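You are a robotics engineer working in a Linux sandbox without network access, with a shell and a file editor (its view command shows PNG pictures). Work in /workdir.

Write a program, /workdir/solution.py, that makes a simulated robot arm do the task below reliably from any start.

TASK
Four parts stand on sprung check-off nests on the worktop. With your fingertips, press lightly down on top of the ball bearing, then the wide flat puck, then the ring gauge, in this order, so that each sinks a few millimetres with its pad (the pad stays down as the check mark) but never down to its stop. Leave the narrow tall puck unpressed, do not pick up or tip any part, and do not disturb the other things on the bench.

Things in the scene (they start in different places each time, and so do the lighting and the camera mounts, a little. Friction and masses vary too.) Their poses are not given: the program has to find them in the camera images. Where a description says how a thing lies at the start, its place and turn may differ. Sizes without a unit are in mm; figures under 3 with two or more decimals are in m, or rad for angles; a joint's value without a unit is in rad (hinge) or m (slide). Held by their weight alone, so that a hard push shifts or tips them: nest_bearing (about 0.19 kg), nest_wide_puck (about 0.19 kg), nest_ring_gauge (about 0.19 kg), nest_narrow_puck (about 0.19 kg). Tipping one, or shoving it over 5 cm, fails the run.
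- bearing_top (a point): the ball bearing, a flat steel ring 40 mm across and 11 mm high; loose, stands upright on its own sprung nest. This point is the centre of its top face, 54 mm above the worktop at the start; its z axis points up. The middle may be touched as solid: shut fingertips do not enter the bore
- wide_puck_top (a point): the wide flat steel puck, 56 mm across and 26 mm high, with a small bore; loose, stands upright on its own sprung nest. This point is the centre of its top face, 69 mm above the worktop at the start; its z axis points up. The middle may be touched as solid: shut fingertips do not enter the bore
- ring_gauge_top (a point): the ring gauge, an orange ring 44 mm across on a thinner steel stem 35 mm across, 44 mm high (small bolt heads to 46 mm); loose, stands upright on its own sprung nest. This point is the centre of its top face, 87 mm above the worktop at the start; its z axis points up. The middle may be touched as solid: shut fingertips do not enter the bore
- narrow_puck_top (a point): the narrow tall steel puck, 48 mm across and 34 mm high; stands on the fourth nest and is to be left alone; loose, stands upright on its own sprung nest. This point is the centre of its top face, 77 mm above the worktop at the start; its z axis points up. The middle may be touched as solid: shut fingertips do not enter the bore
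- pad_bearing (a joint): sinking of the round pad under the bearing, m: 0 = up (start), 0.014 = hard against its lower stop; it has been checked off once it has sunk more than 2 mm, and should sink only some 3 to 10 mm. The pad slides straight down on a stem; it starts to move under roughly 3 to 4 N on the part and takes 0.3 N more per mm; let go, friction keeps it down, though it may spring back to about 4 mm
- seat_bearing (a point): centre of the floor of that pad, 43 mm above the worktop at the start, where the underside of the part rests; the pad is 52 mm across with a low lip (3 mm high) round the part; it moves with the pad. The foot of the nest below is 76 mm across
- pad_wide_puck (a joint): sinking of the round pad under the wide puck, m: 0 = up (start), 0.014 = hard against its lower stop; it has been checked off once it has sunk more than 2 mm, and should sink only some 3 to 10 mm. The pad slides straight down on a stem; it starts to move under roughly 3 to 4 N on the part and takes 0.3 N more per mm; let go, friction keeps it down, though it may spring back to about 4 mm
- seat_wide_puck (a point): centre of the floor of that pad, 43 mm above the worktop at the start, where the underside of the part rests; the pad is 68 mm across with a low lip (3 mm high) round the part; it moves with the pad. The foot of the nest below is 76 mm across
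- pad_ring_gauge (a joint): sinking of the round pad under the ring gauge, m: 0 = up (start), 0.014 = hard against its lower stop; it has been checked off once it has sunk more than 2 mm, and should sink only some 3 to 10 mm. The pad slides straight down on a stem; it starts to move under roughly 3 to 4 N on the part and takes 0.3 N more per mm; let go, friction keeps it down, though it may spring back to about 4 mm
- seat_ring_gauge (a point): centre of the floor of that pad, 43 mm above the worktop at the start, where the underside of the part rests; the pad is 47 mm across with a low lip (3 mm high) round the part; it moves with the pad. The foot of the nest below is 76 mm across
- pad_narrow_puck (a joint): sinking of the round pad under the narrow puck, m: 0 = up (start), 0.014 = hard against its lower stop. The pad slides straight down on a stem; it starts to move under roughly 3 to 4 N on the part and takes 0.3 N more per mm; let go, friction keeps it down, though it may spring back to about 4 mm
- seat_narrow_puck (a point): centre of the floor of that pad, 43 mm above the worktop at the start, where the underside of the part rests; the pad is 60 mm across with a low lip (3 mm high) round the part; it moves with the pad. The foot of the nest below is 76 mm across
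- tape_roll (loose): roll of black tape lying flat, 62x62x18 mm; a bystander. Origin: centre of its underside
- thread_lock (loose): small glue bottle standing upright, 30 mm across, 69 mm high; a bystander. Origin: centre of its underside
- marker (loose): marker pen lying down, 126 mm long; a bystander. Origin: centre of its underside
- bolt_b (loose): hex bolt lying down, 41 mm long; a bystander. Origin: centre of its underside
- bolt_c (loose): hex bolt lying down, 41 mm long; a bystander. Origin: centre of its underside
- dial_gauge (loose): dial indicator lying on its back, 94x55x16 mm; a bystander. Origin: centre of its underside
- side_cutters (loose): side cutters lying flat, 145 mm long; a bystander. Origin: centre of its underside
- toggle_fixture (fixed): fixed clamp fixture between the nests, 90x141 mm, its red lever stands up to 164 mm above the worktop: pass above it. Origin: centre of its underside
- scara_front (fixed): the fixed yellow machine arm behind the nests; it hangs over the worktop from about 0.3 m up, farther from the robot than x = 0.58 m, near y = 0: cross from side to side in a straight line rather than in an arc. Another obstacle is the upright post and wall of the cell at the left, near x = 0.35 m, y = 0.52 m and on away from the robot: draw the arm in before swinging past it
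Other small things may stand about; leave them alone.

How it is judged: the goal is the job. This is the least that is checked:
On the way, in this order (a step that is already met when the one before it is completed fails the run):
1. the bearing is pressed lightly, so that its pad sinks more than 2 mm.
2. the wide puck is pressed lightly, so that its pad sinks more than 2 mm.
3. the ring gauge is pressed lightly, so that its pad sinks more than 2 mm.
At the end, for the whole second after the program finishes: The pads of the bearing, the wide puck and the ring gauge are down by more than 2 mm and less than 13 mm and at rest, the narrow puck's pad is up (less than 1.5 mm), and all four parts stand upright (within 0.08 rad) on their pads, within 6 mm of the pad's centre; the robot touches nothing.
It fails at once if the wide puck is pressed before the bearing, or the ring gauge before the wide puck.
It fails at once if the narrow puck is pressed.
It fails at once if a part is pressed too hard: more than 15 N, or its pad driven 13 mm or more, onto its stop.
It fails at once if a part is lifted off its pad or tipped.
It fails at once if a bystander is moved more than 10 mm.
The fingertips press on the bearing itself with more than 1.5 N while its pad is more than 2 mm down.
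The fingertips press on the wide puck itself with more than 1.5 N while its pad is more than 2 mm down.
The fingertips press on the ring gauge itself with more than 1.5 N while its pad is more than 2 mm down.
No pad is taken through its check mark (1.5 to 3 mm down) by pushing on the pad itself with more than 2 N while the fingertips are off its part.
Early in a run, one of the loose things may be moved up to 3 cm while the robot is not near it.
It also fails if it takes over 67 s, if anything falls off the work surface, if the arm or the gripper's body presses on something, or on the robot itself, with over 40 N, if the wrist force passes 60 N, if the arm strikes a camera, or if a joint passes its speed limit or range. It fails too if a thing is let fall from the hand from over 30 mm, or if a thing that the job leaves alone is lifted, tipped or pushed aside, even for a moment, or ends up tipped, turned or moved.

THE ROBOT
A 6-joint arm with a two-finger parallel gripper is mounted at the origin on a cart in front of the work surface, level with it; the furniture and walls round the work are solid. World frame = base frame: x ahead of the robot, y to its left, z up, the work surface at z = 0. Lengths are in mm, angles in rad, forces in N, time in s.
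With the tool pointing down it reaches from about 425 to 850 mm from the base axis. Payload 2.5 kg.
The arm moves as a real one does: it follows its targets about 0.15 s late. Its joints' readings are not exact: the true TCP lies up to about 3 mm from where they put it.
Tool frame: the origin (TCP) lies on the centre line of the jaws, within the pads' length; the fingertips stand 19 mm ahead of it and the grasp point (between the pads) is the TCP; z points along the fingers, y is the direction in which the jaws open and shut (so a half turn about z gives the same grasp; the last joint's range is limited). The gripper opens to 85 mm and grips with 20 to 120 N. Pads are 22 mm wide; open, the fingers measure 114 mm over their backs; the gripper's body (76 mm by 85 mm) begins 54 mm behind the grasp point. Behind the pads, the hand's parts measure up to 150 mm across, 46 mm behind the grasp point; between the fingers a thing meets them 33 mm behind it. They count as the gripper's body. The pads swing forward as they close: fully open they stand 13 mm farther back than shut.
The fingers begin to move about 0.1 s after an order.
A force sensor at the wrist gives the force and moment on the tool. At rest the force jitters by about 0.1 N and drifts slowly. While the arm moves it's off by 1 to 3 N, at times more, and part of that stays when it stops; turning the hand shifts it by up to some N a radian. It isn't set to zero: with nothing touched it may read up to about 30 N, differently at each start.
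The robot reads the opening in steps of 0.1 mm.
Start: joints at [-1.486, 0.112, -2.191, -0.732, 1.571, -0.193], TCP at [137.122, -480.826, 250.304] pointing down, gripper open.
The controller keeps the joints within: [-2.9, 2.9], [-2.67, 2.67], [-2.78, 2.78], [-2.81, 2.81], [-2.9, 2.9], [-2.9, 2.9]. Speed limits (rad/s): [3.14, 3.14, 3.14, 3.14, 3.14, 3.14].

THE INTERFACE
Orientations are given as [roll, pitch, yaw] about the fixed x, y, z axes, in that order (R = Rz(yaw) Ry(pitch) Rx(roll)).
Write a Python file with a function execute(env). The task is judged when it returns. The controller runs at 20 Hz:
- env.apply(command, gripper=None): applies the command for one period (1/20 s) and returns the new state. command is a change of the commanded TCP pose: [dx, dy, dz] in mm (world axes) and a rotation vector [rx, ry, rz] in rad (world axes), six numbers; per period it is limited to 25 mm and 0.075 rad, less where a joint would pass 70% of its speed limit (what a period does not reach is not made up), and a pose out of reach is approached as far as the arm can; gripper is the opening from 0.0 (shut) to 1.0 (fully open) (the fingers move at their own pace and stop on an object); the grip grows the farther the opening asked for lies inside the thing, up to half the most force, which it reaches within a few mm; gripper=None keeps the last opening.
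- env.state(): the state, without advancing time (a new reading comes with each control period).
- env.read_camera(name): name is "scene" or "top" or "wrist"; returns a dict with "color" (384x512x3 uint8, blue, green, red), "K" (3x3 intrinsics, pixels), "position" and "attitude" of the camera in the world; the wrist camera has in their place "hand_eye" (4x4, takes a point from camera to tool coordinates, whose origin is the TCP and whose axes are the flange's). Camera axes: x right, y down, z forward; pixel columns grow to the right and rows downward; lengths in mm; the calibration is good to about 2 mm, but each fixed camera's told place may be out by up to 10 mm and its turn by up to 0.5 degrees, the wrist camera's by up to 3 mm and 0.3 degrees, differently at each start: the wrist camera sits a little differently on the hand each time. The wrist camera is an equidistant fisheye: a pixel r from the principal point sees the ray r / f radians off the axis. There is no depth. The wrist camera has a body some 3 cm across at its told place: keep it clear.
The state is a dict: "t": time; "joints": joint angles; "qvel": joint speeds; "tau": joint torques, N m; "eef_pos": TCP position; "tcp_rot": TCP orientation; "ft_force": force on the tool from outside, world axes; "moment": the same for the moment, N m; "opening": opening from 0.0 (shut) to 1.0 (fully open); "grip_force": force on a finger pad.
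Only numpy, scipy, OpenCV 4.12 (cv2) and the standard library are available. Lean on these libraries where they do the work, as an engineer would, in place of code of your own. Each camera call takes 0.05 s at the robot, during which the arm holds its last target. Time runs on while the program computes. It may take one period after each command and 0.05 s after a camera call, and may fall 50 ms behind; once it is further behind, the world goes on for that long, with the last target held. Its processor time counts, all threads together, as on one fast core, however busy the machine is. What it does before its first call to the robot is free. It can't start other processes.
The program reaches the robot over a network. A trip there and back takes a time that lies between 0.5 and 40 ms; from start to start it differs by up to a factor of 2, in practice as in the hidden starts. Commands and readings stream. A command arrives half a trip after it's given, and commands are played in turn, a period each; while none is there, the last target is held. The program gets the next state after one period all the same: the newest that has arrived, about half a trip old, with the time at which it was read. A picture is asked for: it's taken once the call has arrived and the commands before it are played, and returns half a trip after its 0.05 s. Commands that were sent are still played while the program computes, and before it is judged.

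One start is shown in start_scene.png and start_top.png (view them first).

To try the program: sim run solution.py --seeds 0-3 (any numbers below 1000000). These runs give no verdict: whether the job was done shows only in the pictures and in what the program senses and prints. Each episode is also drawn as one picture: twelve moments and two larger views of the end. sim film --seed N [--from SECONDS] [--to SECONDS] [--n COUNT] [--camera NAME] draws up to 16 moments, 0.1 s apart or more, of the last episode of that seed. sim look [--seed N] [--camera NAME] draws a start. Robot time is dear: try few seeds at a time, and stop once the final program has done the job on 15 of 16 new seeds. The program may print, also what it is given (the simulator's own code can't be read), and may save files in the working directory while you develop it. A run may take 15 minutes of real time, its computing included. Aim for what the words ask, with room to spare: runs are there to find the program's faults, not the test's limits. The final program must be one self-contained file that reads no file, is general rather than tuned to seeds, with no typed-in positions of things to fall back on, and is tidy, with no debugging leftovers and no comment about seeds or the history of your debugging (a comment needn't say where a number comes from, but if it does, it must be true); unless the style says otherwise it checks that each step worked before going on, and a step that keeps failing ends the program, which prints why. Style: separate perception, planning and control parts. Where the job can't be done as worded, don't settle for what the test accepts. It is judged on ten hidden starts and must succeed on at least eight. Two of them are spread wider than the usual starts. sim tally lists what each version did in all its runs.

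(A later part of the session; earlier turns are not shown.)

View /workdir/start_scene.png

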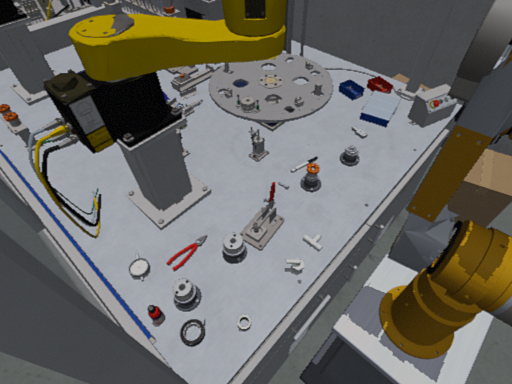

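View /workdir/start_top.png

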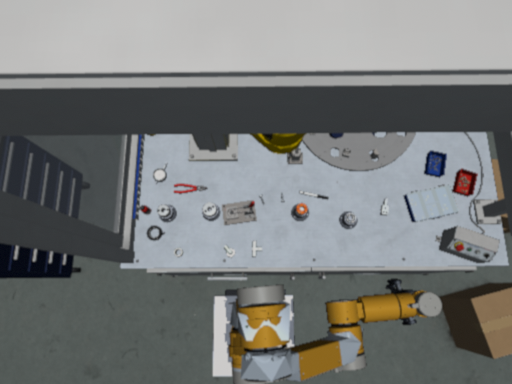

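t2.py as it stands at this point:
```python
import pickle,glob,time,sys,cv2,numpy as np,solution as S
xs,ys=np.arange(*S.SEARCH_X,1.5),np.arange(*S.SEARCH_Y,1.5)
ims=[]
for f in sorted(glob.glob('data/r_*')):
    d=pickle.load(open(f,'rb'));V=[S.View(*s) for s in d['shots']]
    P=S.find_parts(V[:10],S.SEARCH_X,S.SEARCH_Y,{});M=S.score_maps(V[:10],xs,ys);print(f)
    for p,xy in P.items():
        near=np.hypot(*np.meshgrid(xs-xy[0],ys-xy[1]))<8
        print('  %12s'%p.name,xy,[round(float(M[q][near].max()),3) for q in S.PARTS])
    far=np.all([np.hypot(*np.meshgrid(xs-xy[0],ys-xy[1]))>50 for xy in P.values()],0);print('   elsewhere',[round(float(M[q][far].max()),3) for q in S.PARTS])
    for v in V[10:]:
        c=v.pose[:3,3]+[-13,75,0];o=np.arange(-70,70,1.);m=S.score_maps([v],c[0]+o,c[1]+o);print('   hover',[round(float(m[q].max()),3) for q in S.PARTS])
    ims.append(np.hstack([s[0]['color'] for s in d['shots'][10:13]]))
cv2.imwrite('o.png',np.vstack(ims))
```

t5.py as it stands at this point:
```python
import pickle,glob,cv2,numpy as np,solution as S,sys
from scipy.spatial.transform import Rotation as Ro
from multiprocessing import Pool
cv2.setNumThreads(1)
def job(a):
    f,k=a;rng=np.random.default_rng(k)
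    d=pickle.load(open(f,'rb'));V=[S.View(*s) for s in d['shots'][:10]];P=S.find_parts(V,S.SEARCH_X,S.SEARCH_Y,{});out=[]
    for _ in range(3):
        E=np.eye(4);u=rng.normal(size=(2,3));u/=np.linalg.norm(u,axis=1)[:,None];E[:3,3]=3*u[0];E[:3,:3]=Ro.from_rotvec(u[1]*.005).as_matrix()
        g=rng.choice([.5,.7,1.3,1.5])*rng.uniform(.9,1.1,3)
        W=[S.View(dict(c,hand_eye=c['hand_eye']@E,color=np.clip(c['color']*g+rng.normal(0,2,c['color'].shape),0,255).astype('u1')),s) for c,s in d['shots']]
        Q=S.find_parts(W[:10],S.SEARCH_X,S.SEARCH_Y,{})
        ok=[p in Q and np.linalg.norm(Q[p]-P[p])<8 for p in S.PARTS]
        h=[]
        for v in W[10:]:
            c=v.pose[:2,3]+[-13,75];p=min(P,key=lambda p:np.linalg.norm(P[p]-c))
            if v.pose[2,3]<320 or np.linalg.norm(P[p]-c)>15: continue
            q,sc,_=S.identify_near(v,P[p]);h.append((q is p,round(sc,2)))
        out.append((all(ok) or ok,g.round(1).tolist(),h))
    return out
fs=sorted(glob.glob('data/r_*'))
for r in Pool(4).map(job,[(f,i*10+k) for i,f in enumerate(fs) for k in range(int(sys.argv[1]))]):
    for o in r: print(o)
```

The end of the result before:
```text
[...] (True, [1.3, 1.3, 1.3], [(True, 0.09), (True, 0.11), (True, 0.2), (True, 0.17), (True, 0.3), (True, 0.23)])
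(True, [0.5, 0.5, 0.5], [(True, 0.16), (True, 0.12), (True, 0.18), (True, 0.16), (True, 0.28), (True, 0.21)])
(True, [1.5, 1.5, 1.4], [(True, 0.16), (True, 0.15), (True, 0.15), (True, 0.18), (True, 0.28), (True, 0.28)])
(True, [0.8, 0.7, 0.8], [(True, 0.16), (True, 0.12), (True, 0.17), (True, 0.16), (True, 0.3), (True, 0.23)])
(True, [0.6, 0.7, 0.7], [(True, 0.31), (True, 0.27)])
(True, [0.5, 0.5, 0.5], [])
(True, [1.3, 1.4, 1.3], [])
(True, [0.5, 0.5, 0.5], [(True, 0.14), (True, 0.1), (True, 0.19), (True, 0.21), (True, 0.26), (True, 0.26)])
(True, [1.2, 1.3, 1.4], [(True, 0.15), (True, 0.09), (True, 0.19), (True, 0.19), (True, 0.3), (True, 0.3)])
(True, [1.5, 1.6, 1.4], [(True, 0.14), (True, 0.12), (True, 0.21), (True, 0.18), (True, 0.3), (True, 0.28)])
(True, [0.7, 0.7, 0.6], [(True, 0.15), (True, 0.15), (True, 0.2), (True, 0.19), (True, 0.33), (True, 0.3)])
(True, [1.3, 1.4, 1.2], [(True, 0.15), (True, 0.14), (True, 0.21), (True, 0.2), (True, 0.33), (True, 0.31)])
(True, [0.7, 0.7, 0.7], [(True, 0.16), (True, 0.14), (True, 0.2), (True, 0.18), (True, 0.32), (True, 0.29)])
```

```bash
cd /workdir; python3 - <<'E'
import pickle,cv2,numpy as np
from scipy.spatial.transform import Rotation as Ro
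d=pickle.load(open('data/r_1799223395144.pkl','rb'))
L=[(c,s) for c,s in d['shots'] if s['eef_pos'][2]<120]
for c,s in L: print(s['eef_pos'].round(),Ro.from_euler('xyz',s['tcp_rot']).apply([0,0,1]).round(2))
cv2.imwrite('o3.png',np.hstack([cv2.resize(c['color'][140:300,205:365],None,fx=2.5,fy=2.5) for c,s in L]))
E
python3 t2.py | grep -v hover; cat solution.py
```

View /workdir/o3.png

View /workdir/pics/film_11_4.png

```text
[485. 354.  67.] [ 0.2   0.   -0.98]
[ 545. -160.   82.] [ 0.2   0.   -0.98]
[ 431. -281.  100.] [ 0.12 -0.   -0.99]
data/r_1799222794516.pkl
       bearing [397.5 215. ] [0.094, 0.058, 0.001, 0.048]
     wide puck [ 475.5 -175. ] [0.029, 0.1, -0.0, 0.051]
    ring gauge [ 415.5 -298. ] [-0.0, 0.003, 0.215, 0.044]
   narrow puck [501.  288.5] [0.015, 0.072, 0.043, 0.137]
   elsewhere [0.024, 0.058, 0.024, 0.022]
data/r_1799222794719.pkl
       bearing [517.5 368. ] [0.095, 0.062, 0.002, 0.042]
     wide puck [ 441. -157.] [0.024, 0.118, -0.0, 0.056]
    ring gauge [399. 209.] [0.003, 0.028, 0.198, 0.059]
   narrow puck [ 397.5 -274. ] [0.008, 0.057, 0.025, 0.13]
   elsewhere [0.019, 0.025, 0.041, 0.036]
data/r_1799222795250.pkl
       bearing [423.  225.5] [0.102, 0.065, 0.02, 0.061]
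     wide puck [ 505.5 -115. ] [0.026, 0.137, -0.0, 0.072]
    ring gauge [ 510. -310.] [-0.0, 0.014, 0.225, 0.053]
   narrow puck [423. 332.] [0.015, 0.092, 0.07, 0.143]
   elsewhere [0.024, 0.028, 0.024, 0.045]
data/r_1799223133419.pkl
       bearing [483.  354.5] [0.082, 0.081, 0.009, 0.062]
     wide puck [ 544.5 -158.5] [0.011, 0.126, -0.0, 0.05]
    ring gauge [ 430.5 -280. ] [0.0, 0.015, 0.21, 0.068]
   narrow puck [534. 239.] [0.015, 0.081, 0.028, 0.136]
   elsewhere [0.025, 0.037, 0.006, 0.024]
data/r_1799223139944.pkl
       bearing [ 475.5 -247. ] [0.062, 0.052, 0.023, 0.072]
     wide puck [507.  201.5] [0.025, 0.125, -0.0, 0.057]
    ring gauge [ 463.5 -361. ] [-0.0, 0.006, 0.198, 0.029]
   narrow puck [514.5 365. ] [0.011, 0.074, 0.079, 0.135]
   elsewhere [0.015, 0.02, 0.009, 0.025]
data/r_1799223140829.pkl
       bearing [ 393. -259.] [0.056, 0.051, 0.001, 0.036]
     wide puck [403.5 216.5] [0.007, 0.134, 0.001, 0.06]
    ring gauge [531. 320.] [-0.0, 0.008, 0.22, 0.044]
   narrow puck [432. -85.] [0.031, 0.086, 0.03, 0.128]
   elsewhere [0.026, 0.025, 0.036, 0.018]
data/r_1799223141787.pkl
       bearing [ 537. -184.] [0.075, 0.052, 0.001, 0.039]
     wide puck [403.5 189.5] [0.026, 0.145, 0.001, 0.063]
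    ring gauge [441. 380.] [0.0, 0.019, 0.216, 0.073]
   narrow puck [ 499.5 -323.5] [0.026, 0.087, 0.044, 0.13]
   elsewhere [0.022, 0.023, 0.035, 0.028]
data/r_1799223395144.pkl
       bearing [483.  354.5] [0.082, 0.081, 0.009, 0.062]
     wide puck [ 544.5 -158.5] [0.011, 0.126, -0.0, 0.05]
    ring gauge [ 430.5 -280. ] [0.0, 0.015, 0.21, 0.068]
   narrow puck [534. 239.] [0.015, 0.081, 0.028, 0.136]
   elsewhere [0.025, 0.037, 0.006, 0.024]
data/r_1799223472264.pkl
       bearing [453.  348.5] [0.101, 0.063, 0.034, 0.058]
     wide puck [520.5 207.5] [0.031, 0.134, -0.0, 0.062]
    ring gauge [ 459. -349.] [-0.0, 0.033, 0.2, 0.06]
   narrow puck [ 454.5 -154. ] [0.035, 0.088, 0.062, 0.163]
   elsewhere [0.033, 0.03, 0.007, 0.026]
data/r_1799223472405.pkl
       bearing [ 423.  -173.5] [0.053, 0.058, 0.003, 0.048]
     wide puck [513.  210.5] [0.025, 0.122, 0.005, 0.063]
    ring gauge [ 444. -322.] [0.002, 0.032, 0.212, 0.067]
   narrow puck [433.5 303.5] [0.025, 0.099, 0.059, 0.15]
   elsewhere [0.035, 0.032, 0.02, 0.035]
"""Check off three parts on their sprung nests by pressing them with the shut fingertips.

Perception: each part on its nest is a stack of coaxial circles of known size and height,
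            matched against the edges in the wrist camera's pictures.
Planning:   the hand travels above the clamp lever, crosses the bench in a straight lane
            and goes down to a part only vertically.
Control:    the top of a part is found by touch and pushed a set depth below that.

Lengths are in mm, forces in N, times in s.
"""
from dataclasses import dataclass
from itertools import combinations, product

import cv2
import numpy as np
from scipy.ndimage import maximum_filter
from scipy.spatial.transform import Rotation


class StepFailed(Exception):
    """A step did not work; the message says why."""


@dataclass(frozen=True)
class Part:
    name: str
    top: float          # height of the top face before pressing
    radii: tuple        # circles that show on the top face, from rim to bore
    pad_radius: float
    orange: bool = False


BEARING = Part("bearing", 54.0, (20.0, 15.5, 12.0, 9.0), 26.0)
WIDE_PUCK = Part("wide puck", 69.0, (28.0, 9.5), 34.0)
RING_GAUGE = Part("ring gauge", 87.0, (22.0, 9.5), 23.5, orange=True)
NARROW_PUCK = Part("narrow puck", 77.0, (24.0, 9.5), 30.0)
PARTS = (BEARING, WIDE_PUCK, RING_GAUGE, NARROW_PUCK)
PRESS_ORDER = (BEARING, WIDE_PUCK, RING_GAUGE)

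FOOT_RADIUS, FOOT_HEIGHT, LIP_HEIGHT = 38.0, 4.0, 46.0
TIP_AHEAD, TIP_HALF_WIDTH = 19.0, 11.0


# ---------------------------------------------------------------- perception

EDGE_CONTRAST = 0.03    # gradient of log brightness, per mm, that counts as half an edge
ORANGE_RATIO = 0.7      # log of red over blue above which a pixel is orange
ORANGE_WEIGHT = 0.1     # what an orange top adds to the gauge's score, and takes from the others'
BORE_SUPPORT = 0.4      # edge support from which a bore counts in full
CANDIDATE_SCORE = 0.04  # least score worth a closer look
SURE_SCORE = 0.06       # least score, seen from directly above, to press on
NEST_SPACING = 60.0     # two matches closer than this are the same nest


class View:
    """A wrist picture with the pose it was taken from."""

    def __init__(self, shot, state):
        tool = np.eye(4)
        tool[:3, :3] = Rotation.from_euler("xyz", state["tcp_rot"]).as_matrix()
        tool[:3, 3] = state["eef_pos"]
        self.pose = tool @ shot["hand_eye"]
        self.K = shot["K"]
        # Blue and red, as logarithms: an edge is then as strong in shadow as in the light.
        self.image = np.log(shot["color"][..., ::2].astype(np.float32) + 12.0)
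        tip = tool @ [TIP_HALF_WIDTH, 0.0, TIP_AHEAD, 1.0]
        self.last_free_row = self.project(tip[:3])[1]   # the hand fills the rows below

    def project(self, points):
        """Pixels of world points in the equidistant fisheye."""
        p = (points - self.pose[:3, 3]) @ self.pose[:3, :3]
        off_axis = np.maximum(np.hypot(p[..., 0], p[..., 1]), 1e-9)
        scale = self.K[0, 0] * np.arctan2(off_axis, p[..., 2]) / off_axis
        return p[..., :2] * scale[..., None] + self.K[:2, 2]

    def features(self, xs, ys, height):
        """Layers on a level grid: edge strength times cos and sin of twice its angle, visible, orange."""
        x, y = np.meshgrid(xs, ys)
        pixels = self.project(np.dstack([x, y, np.full_like(x, height)])).astype(np.float32)
        u, v = pixels[..., 0], pixels[..., 1]
        visible = (u > 2) & (u < self.image.shape[1] - 3) & (v > 2) & (v < self.last_free_row)
        plane = cv2.remap(self.image, u, v, cv2.INTER_LINEAR, borderMode=cv2.BORDER_REPLICATE)
        per_mm = 1.0 / (32.0 * (xs[1] - xs[0]))
        gx = cv2.Scharr(plane, cv2.CV_32F, 1, 0, scale=per_mm)
        gy = cv2.Scharr(plane, cv2.CV_32F, 0, 1, scale=per_mm)
        xx, yy, xy = (gx * gx).mean(2), (gy * gy).mean(2), (gx * gy).mean(2)
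        size = np.sqrt(xx + yy) + 1e-6
        gain = visible / (size * (size + EDGE_CONTRAST))
        orange = visible & (plane[..., 1] - plane[..., 0] > ORANGE_RATIO)
        return np.stack([(xx - yy) * gain, 2.0 * xy * gain, visible, orange]).astype(np.float32)


def circles_of(part):
    """The model of a part on its nest: (height, radius, weight) for each circle."""
    inner = part.radii[1:]
    return ([(FOOT_HEIGHT, FOOT_RADIUS, 0.3), (LIP_HEIGHT, part.pad_radius, 0.15),
             (part.top, part.radii[0], 0.35)]
            + [(part.top, radius, 0.2 / len(inner)) for radius in inner])


def ring_kernel(radius, width, step):
    """A ring of unit weight with a Gaussian profile, and the polar angle of its cells."""
    half = int((radius + 7.0) / step)
    y, x = np.mgrid[-half:half + 1, -half:half + 1] * step
    ring = np.exp(-0.5 * ((np.hypot(x, y) - radius) / width) ** 2)
    return ring / ring.sum(), np.arctan2(y, x)


def correlate(layer, kernel):
    return cv2.filter2D(layer, -1, kernel, borderType=cv2.BORDER_CONSTANT)


def edge_support(layers, kernel, angle):
    """Weighted strength of the edges that run round the kernel's centre."""
    return correlate(layers[0], kernel * np.cos(2.0 * angle)) + correlate(layers[1], kernel * np.sin(2.0 * angle))


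def circle_response(layers, radius, step):
    """For a circle round each cell: edge support along it, and how much of it was seen."""
    ring, angle = ring_kernel(radius, 0.6 * step, step)
    sharp = ring - ring_kernel(radius, 2.5, step)[0]    # edges beside the circle count against it
    return np.stack([edge_support(layers, sharp, angle), correlate(layers[2], ring)])


def bore_presence(layers, radius, step):
    """From 0 to 1: whether a bore shows round each cell. Rules out rings such as the tape roll."""
    ring, angle = ring_kernel(radius, step, step)
    support = edge_support(layers, ring, angle) / np.maximum(correlate(layers[2], ring), 0.5)
    return np.clip(support / BORE_SUPPORT, 0.0, 1.0)


def score_maps(views, xs, ys):
    """For each kind of part, how well it fits at each grid place, over all the views."""
    step = xs[1] - xs[0]
    heights = {height for part in PARTS for height, _, _ in circles_of(part)}
    layers = {height: sum(view.features(xs, ys, height) for view in views) for height in heights}
    maps = {}
    for part in PARTS:
        support, seen = sum(weight * circle_response(layers[height], radius, step)
                            for height, radius, weight in circles_of(part))
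        orange = correlate(layers[part.top][3], ring_kernel(np.mean(part.radii), 2.5, step)[0])
        colour = ORANGE_WEIGHT * (orange - 0.5 * seen if part.orange else -orange)
        bore = bore_presence(layers[part.top], part.radii[-1], step)
        maps[part] = bore * (support + colour) / np.maximum(seen, 1.0)
    return maps


def best_places(score, xs, ys, count):
    """The highest separate peaks of a score map, as (score, xy)."""
    rows, cols = np.nonzero((score == maximum_filter(score, 25)) & (score > 0.0))
    order = np.argsort(-score[rows, cols])[:count]
    return [(float(score[r, c]), np.array([xs[c], ys[r]])) for r, c in zip(rows[order], cols[order])]


def find_parts(views, x_range, y_range, known):
    """Places of the parts, each on a nest of its own; those not seen well are left out.

    `known` holds the places of parts that need not be looked for.
    """
    xs, ys = np.arange(*x_range, 1.5), np.arange(*y_range, 1.5)
    maps = score_maps(views, xs, ys)

    def options(part):
        if part in known:
            return [(part, 0.0, known[part])]
        peaks = best_places(maps[part], xs, ys, 4)
        return [(part, score, xy) for score, xy in peaks if score > CANDIDATE_SCORE] + [None]

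    def spaced(layout):
        return all(np.linalg.norm(a[2] - b[2]) > NEST_SPACING for a, b in combinations(layout, 2))

    layouts = ([match for match in choice if match] for choice in product(*map(options, PARTS)))
    best = max(filter(spaced, layouts), key=lambda layout: sum(score for _, score, _ in layout))
    return {part: xy for part, _, xy in best}


def identify_near(view, xy, reach=40.0):
    """The best fitting part within `reach` of a place, as (part, score, xy)."""
    offsets = np.arange(-reach - 60.0, reach + 60.0, 1.0)
    xs, ys = xy[0] + offsets, xy[1] + offsets
    within = np.hypot(*np.meshgrid(offsets, offsets)) <= reach
    matches = [(part, *peak) for part, score in score_maps([view], xs, ys).items()
               for peak in best_places(score * within, xs, ys, 1)]
    return max(matches, key=lambda match: match[1], default=(None, 0.0, xy))


# ------------------------------------------------------------------ planning

# Pointing down, with the camera on the right: away from the cell wall and the machine arm.
HAND_DOWN = Rotation.from_euler("xyz", [np.pi, 0.0, -np.pi / 2])
LANE_X = 450.0          # within reach and well short of the machine arm
TRAVEL_Z = 215.0        # the fingertips clear the clamp lever by 30 mm
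SURVEY_Z = 250.0
SEARCH_X, SEARCH_Y = (270.0, 720.0), (-580.0, 540.0)
WRIST_HEIGHT = 245.0    # top of the wrist above the TCP
WRIST_MAX_X = 525.0     # keeps the wrist's body short of the machine arm ...
MACHINE_HALF_Y = 230.0  # ... within this distance of y = 0
MAX_LEAN = 0.2


def attitude(point):
    """Hand orientation at a place: straight down, but leaning back close to the machine arm."""
    overhang = point[0] - WRIST_MAX_X if abs(point[1]) < MACHINE_HALF_Y else 0.0
    return Rotation.from_euler("y", -np.clip(overhang / WRIST_HEIGHT, 0.0, MAX_LEAN)) * HAND_DOWN


def survey_stops(from_y):
    """Camera stops along the lane, starting at the nearer end."""
    ys = np.linspace(-400.0, 410.0, 10)
    return [np.array([LANE_X, y, SURVEY_Z]) for y in (ys if from_y < 0.0 else ys[::-1])]


def route(start, goal):
    """Waypoints between two places at travel height; long moves go by the lane."""
    if abs(goal[1] - start[1]) < 60.0:
        return [goal]
    corners = [np.array([LANE_X, end[1], end[2]]) for end in (start, goal) if abs(end[0] - LANE_X) > 20.0]
    return corners + [goal]


def above(xy, z=TRAVEL_Z):
    return np.array([xy[0], xy[1], z])


# ------------------------------------------------------------------- control

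PERIOD = 0.05
SPEED, ACCELERATION = 400.0, 1200.0     # peak values for free moves
CREEP = 0.5             # descent per period near a part
CREEP_GAIN = 0.15       # share of the remaining descent commanded per period
TOUCH_FORCE = 1.8       # well under the force that starts a pad moving
FORCE_LIMIT = 10.0
STANDOFF = 12.0         # fingertips above the part when the slow descent starts
PRESS_DEPTH = 6.5       # below the felt top
MAX_DEPTH = 9.5         # below the nominal top: short of the stop even with the arm's position error
HEIGHT_ERROR = 4.5      # how far the felt top may lie from the nominal one
CHECK_DEPTH = 2.8       # a pressed part must stay at least this far down


class Arm:
    """Straight moves of the shut hand, keeping count of the commanded position."""

    def __init__(self, env):
        self.env = env
        self.state = env.state()
        self.target = self.position.copy()

    @property
    def position(self):
        return np.asarray(self.state["eef_pos"], float)

    @property
    def rotation(self):
        return Rotation.from_euler("xyz", self.state["tcp_rot"])

    def step(self, shift=(0.0, 0.0, 0.0), turn=(0.0, 0.0, 0.0)):
        self.target = self.target + shift
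        self.state = self.env.apply(np.concatenate([shift, turn]), 0.0)

    def settle(self):
        """Hold until the arm has come to rest."""
        for count in range(20):
            before = self.position
            self.step()
            if count >= 4 and np.linalg.norm(self.position - before) < 0.15:
                return

    def glide(self, goal, turn):
        """Command a smooth straight move, without waiting for the arm to catch up."""
        shift = goal - self.target
        length = np.linalg.norm(shift)
        duration = max(1.5 * length / SPEED, np.sqrt(6.0 * length / ACCELERATION),
                       2.0 * np.linalg.norm(turn), PERIOD)
        u = np.linspace(0.0, 1.0, int(np.ceil(duration / PERIOD)) + 1)
        for share in np.diff(u * u * (3.0 - 2.0 * u)):
            self.step(shift * share, turn * share)

    def move(self, waypoints, tolerance=2.0):
        """Go through the waypoints and come to rest on the last."""
        goal = waypoints[-1]
        for _ in range(3):
            facing = self.rotation
            for point in waypoints:
                self.glide(point, (attitude(point) * facing.inv()).as_rotvec())
                facing = attitude(point)
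            self.settle()
            if np.linalg.norm(self.target - self.position) > 1.5:   # the count has drifted
                self.target = self.position.copy()
            if np.linalg.norm(goal - self.position) < tolerance and (facing * self.rotation.inv()).magnitude() < 0.03:
                return
            waypoints = [goal]
        raise StepFailed(f"the arm did not reach {goal.round()}")

    def resting_force(self):
        """Vertical force reading, averaged at rest."""
        readings = []
        for _ in range(4):
            self.step()
            readings.append(self.state["ft_force"][2])
        return float(np.mean(readings))

    def look(self):
        shot = self.env.read_camera("wrist")
        self.step()
        return View(shot, self.state)


def creep_down(arm, top, bottom_for):
    """Descend slowly towards a surface expected at TCP height `top`.

    `bottom_for` gives the height to stop at from the height of the first lasting touch,
    which is None while there is none. Returns that height and the force held at the bottom.
    """
    zero = arm.resting_force()
    touch, holding = None, []
    for _ in range(120):
        force = arm.state["ft_force"][2] - zero
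        if force < TOUCH_FORCE:
            touch = None
        elif touch is None:
            touch = arm.position[2]
        if force > FORCE_LIMIT:
            raise StepFailed(f"the fingertips met {force:.0f} N, more than a sprung pad gives")
        if touch is not None and touch > top + HEIGHT_ERROR:
            raise StepFailed(f"the fingertips met something {touch - top:.0f} mm too high")
        to_go = arm.position[2] - bottom_for(touch)
        holding = holding + [force] if to_go < 0.3 else []
        if len(holding) >= 5:
            return touch, float(np.mean(holding))
        arm.step((0.0, 0.0, -np.clip(CREEP_GAIN * to_go, 0.0, CREEP)))
    raise StepFailed("the slow descent did not come to an end")


def lift_off(arm, rise):
    """Rise slowly, so that the fingertips do not drag the part as they leave it."""
    for _ in range(int(np.ceil(rise / CREEP))):
        arm.step((0.0, 0.0, CREEP))
    arm.settle()


def press(arm, part, xy):
    """Press the part below the hand, then feel that it has stayed down."""
    nominal = part.top + TIP_AHEAD

    def press_bottom(touch):
        return max((nominal if touch is None else touch) - PRESS_DEPTH, nominal - MAX_DEPTH)

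    arm.move([above(xy, nominal + STANDOFF)])
    top, force = creep_down(arm, nominal, press_bottom)
    if top is None:
        raise StepFailed(f"no contact with the {part.name}")
    depth = top - arm.position[2]
    lift_off(arm, depth)
    touched_again, _ = creep_down(arm, top, lambda _: top - CHECK_DEPTH)
    if touched_again is not None:
        raise StepFailed(f"the {part.name} did not stay down")
    print(f"{part.name} at {xy.round()}: top felt {top - nominal:+.1f} mm from nominal, "
          f"pressed {depth:.1f} mm with {force:.1f} N, stayed down")


def withdraw(arm):
    """Rise straight up to travel height."""
    if arm.target[2] < TRAVEL_Z - 5.0:
        arm.move([above(arm.target)])


# ---------------------------------------------------------------------- task

ATTEMPTS = 3


def survey(arm, known):
    """Photograph the bench from the lane and return the places of the parts."""
    views = []
    for stop in survey_stops(arm.position[1]):
        arm.move([stop] if views else route(arm.position, stop), tolerance=12.0)
        views.append(arm.look())
    return find_parts(views, SEARCH_X, SEARCH_Y, known)


def centre_over(arm, part, xy):
    """Bring the hand over the part and return its place, or None if it is not there."""
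    for _ in range(3):
        arm.move(route(arm.position, above(xy)))
        seen, score, found = identify_near(arm.look(), xy)
        if np.linalg.norm(found - xy) < 6.0:
            return found if seen is part and score > SURE_SCORE else None
        xy = found
    return None


def check_off(arm, part, places, done):
    """Find and press one part, with retries; keeps `places` up to date."""
    for _ in range(ATTEMPTS):
        try:
            if part not in places:
                places.update(survey(arm, done))
            xy = centre_over(arm, part, places.pop(part)) if part in places else None
            if xy is None:
                raise StepFailed(f"could not find the {part.name}")
            places[part] = xy
            press(arm, part, xy)
            return xy
        except StepFailed as failure:
            print(f"attempt failed: {failure}")
        finally:
            withdraw(arm)
    raise StepFailed(f"the {part.name} was not checked off in {ATTEMPTS} attempts")


def execute(env):
    arm = Arm(env)
    places, done = {}, {}
    try:
        for part in PRESS_ORDER:
            done[part] = check_off(arm, part, places, done)
    except StepFailed as failure:
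        print(f"stopped: {failure}")
```

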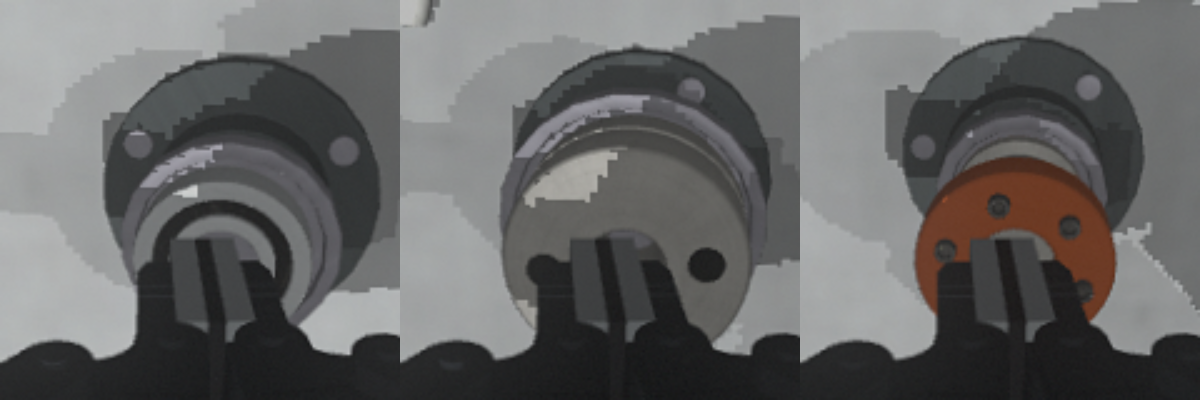

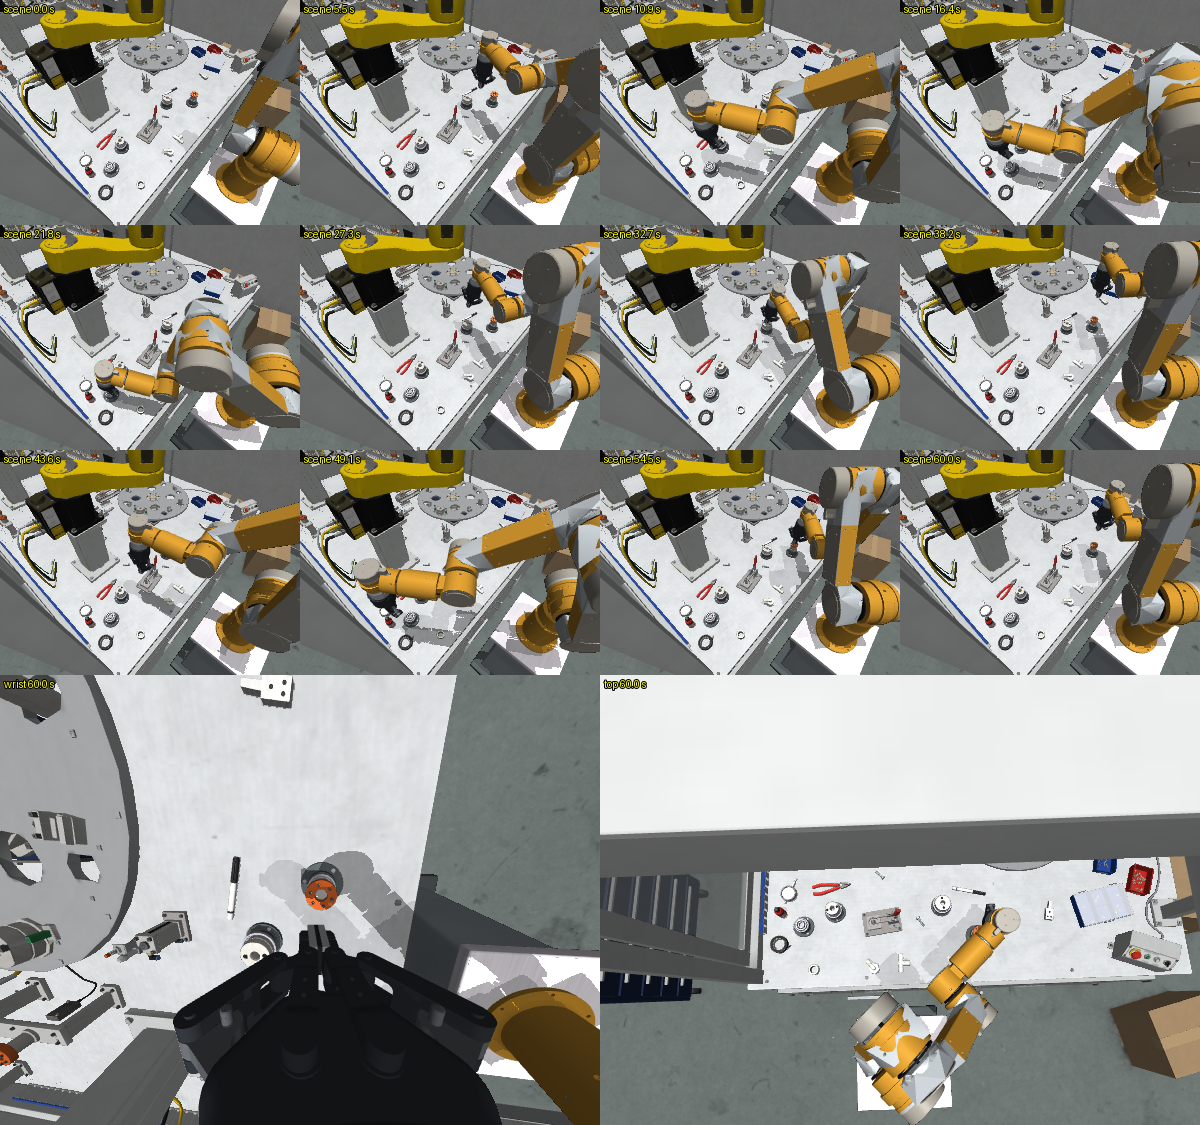

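```bash
cd /workdir; python3 - <<'E'
s=open('solution.py').read()
def rep(a,b):
    global s
    assert s.count(a)==1,a
    s=s.replace(a,b)
rep("    orange: bool = False\n","    orange: bool = False\n    race: float = 0.0   # radius of a dark groove in the top face, if it has one\n")
rep("9.0), 26.0)","9.0), 26.0, race=13.75)")
rep("BORE_SUPPORT = 0.4 ","GROOVE_DEPTH = 0.35     # log brightness by which a groove is darker than its two sides\nRACE_WEIGHT = 0.15      # how much the dark race counts in the bearing's score\nBORE_SUPPORT = 0.4 ")
rep('"""Layers on a level grid: edge strength times cos and sin of twice its angle, visible, orange."""',
    '"""Feature layers on a level grid, in the order of EDGE_COS ... GROOVE."""')
rep("        per_mm = 1.0 / (32.0 * (xs[1] - xs[0]))\n","        step = xs[1] - xs[0]\n        per_mm = 1.0 / (32.0 * step)\n")
rep("        return np.stack([(xx - yy) * gain, 2.0 * xy * gain, visible, orange]).astype(np.float32)",
"""        brush = np.ones((2 * round(3.0 / step) + 1,) * 2, np.uint8)
        groove = visible & (cv2.morphologyEx(plane[..., 1], cv2.MORPH_BLACKHAT, brush) > GROOVE_DEPTH)
        return np.stack([(xx - yy) * gain, 2.0 * xy * gain, visible, orange, groove]).astype(np.float32)""")
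rep("are the same nest\n","are the same nest\n\n# Feature layers. Edges are stored as strength times cos and sin of twice their angle.\nEDGE_COS, EDGE_SIN, VISIBLE, ORANGE, GROOVE = range(5)\n")
rep("    return correlate(layers[0], kernel * np.cos(2.0 * angle)) + correlate(layers[1], kernel * np.sin(2.0 * angle))",
    "    return (correlate(layers[EDGE_COS], kernel * np.cos(2.0 * angle))\n            + correlate(layers[EDGE_SIN], kernel * np.sin(2.0 * angle)))")
s=s.replace("layers[2]","layers[VISIBLE]")
i=s.index("        orange = correlate(layers[part.top][3]");j=s.index("    return maps")
s=s[:i]+'''        face = layers[part.top]
        orange = correlate(face[ORANGE], ring_kernel(np.mean(part.radii), 2.5, step)[0])
        support += ORANGE_WEIGHT * (orange - 0.5 * seen if part.orange else -orange)
        if part.race:
            support += RACE_WEIGHT * (correlate(face[GROOVE], ring_kernel(part.race, 1.0, step)[0]) - 0.2 * seen)
        maps[part] = bore_presence(face, part.radii[-1], step) * support / np.maximum(seen, 1.0)
'''+s[j:]
rep("HEIGHT_ERROR = 4.5 ","HEIGHT_ERROR = 5.0 ")
rep("    arm.move([above(xy, nominal + STANDOFF)])\n","    if arm.state[\"opening\"] > 0.03:\n        raise StepFailed(\"the fingers are not shut\")\n    arm.move([above(xy, nominal + STANDOFF)])\n")
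open('solution.py','w').write(s)
E
python3 t2.py | grep -E "bearing|elsew|narrow"; OMP_NUM_THREADS=1 python3 t5.py 2 > t5.out; wc -l t5.out; grep -c False t5.out; head -30 t5.out| cut -c1-110
```

```text
       bearing [397.5 215. ] [0.192, 0.058, 0.001, 0.048]
   narrow puck [501.  288.5] [0.008, 0.072, 0.043, 0.137]
   elsewhere [0.03, 0.058, 0.024, 0.022]
       bearing [517.5 368. ] [0.209, 0.062, 0.002, 0.042]
   narrow puck [ 397.5 -274. ] [0.003, 0.057, 0.025, 0.13]
   elsewhere [0.016, 0.025, 0.041, 0.036]
       bearing [423.  225.5] [0.202, 0.065, 0.02, 0.061]
   narrow puck [423. 332.] [0.005, 0.092, 0.07, 0.143]
   elsewhere [0.031, 0.028, 0.024, 0.045]
       bearing [484.5 354.5] [0.189, 0.081, 0.009, 0.062]
   narrow puck [534. 239.] [0.008, 0.081, 0.028, 0.136]
   elsewhere [0.038, 0.037, 0.006, 0.024]
       bearing [ 477.  -248.5] [0.155, 0.052, 0.023, 0.072]
   narrow puck [514.5 365. ] [0.004, 0.074, 0.079, 0.135]
   elsewhere [0.02, 0.02, 0.009, 0.025]
       bearing [ 394.5 -259. ] [0.162, 0.051, 0.001, 0.036]
   narrow puck [432. -85.] [0.016, 0.086, 0.03, 0.128]
   elsewhere [0.022, 0.025, 0.036, 0.018]
       bearing [ 537. -184.] [0.179, 0.052, 0.001, 0.039]
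   narrow puck [ 499.5 -323.5] [0.015, 0.087, 0.044, 0.13]
   elsewhere [0.021, 0.023, 0.035, 0.028]
       bearing [484.5 354.5] [0.189, 0.081, 0.009, 0.062]
   narrow puck [534. 239.] [0.008, 0.081, 0.028, 0.136]
   elsewhere [0.038, 0.037, 0.006, 0.024]
       bearing [453.  348.5] [0.204, 0.063, 0.034, 0.058]
   narrow puck [ 454.5 -154. ] [0.016, 0.088, 0.062, 0.163]
   elsewhere [0.042, 0.03, 0.007, 0.026]
       bearing [ 423. -172.] [0.155, 0.058, 0.003, 0.048]
   narrow puck [433.5 303.5] [0.013, 0.099, 0.059, 0.15]
   elsewhere [0.036, 0.032, 0.02, 0.035]
60 t5.out
0
(True, [1.4, 1.3, 1.4], [(True, 0.3), (True, 0.13), (True, 0.28)])
(True, [1.3, 1.3, 1.4], [(True, 0.3), (True, 0.14), (True, 0.28)])
(True, [0.5, 0.5, 0.5], [(True, 0.29), (True, 0.09), (True, 0.27)])
(True, [0.7, 0.7, 0.6], [(True, 0.29), (True, 0.11), (True, 0.26)])
(True, [1.4, 1.4, 1.4], [(True, 0.29), (True, 0.13), (True, 0.25)])
(True, [1.3, 1.3, 1.3], [(True, 0.3), (True, 0.12), (True, 0.27)])
(True, [0.7, 0.7, 0.8], [(True, 0.26), (True, 0.19), (True, 0.29)])
(True, [1.2, 1.2, 1.4], [(True, 0.25), (True, 0.19), (True, 0.28)])
(True, [0.5, 0.5, 0.5], [(True, 0.28), (True, 0.2), (True, 0.27)])
(True, [1.2, 1.4, 1.3], [(True, 0.26), (True, 0.19), (True, 0.28)])
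(True, [0.5, 0.5, 0.5], [(True, 0.27), (True, 0.2), (True, 0.28)])
(True, [1.6, 1.6, 1.4], [(True, 0.24), (True, 0.2), (True, 0.28)])
(True, [0.5, 0.5, 0.5], [(True, 0.26), (True, 0.2), (True, 0.32)])
(True, [0.5, 0.5, 0.5], [(True, 0.26), (True, 0.19), (True, 0.33)])
(True, [1.4, 1.2, 1.3], [(True, 0.24), (True, 0.19), (True, 0.31)])
(True, [0.5, 0.5, 0.5], [(True, 0.26), (True, 0.22), (True, 0.3)])
(True, [0.8, 0.7, 0.7], [(True, 0.25), (True, 0.2), (True, 0.32)])
(True, [1.4, 1.3, 1.4], [(True, 0.25), (True, 0.21), (True, 0.3)])
(True, [0.5, 0.5, 0.5], [(True, 0.26), (True, 0.23), (True, 0.2), (True, 0.19), (True, 0.32), (True, 0.3)])
(True, [0.7, 0.7, 0.7], [(True, 0.26), (True, 0.21), (True, 0.19), (True, 0.19), (True, 0.3), (True, 0.29)])
(True, [0.5, 0.5, 0.5], [(True, 0.28), (True, 0.22), (True, 0.2), (True, 0.16), (True, 0.27), (True, 0.26)])
(True, [0.5, 0.5, 0.5], [(True, 0.25), (True, 0.2), (True, 0.19), (True, 0.14), (True, 0.31), (True, 0.28)])
(True, [0.5, 0.5, 0.5], [(True, 0.25), (True, 0.19), (True, 0.18), (True, 0.14), (True, 0.32), (True, 0.29)])
(True, [1.3, 1.4, 1.4], [(True, 0.24), (True, 0.21), (True, 0.2), (True, 0.16), (True, 0.31), (True, 0.29)])
(True, [1.3, 1.3, 1.4], [(True, 0.27), (True, 0.24), (True, 0.16), (True, 0.19), (True, 0.28), (True, 0.27)])
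(True, [0.7, 0.7, 0.7], [(True, 0.26), (True, 0.23), (True, 0.19), (True, 0.19), (True, 0.28), (True, 0.26)])
(True, [0.7, 0.6, 0.7], [(True, 0.27), (True, 0.23), (True, 0.18), (True, 0.18), (True, 0.3), (True, 0.27)])
(True, [1.5, 1.5, 1.5], [(True, 0.27), (True, 0.24), (True, 0.17), (True, 0.19), (True, 0.28), (True, 0.26)])
(True, [1.2, 1.2, 1.3], [(True, 0.26), (True, 0.23), (True, 0.18), (True, 0.19), (True, 0.28), (True, 0.26)])
(True, [0.5, 0.5, 0.5], [(True, 0.27), (True, 0.23), (True, 0.19), (True, 0.19), (True, 0.28), (True, 0.26)])
```

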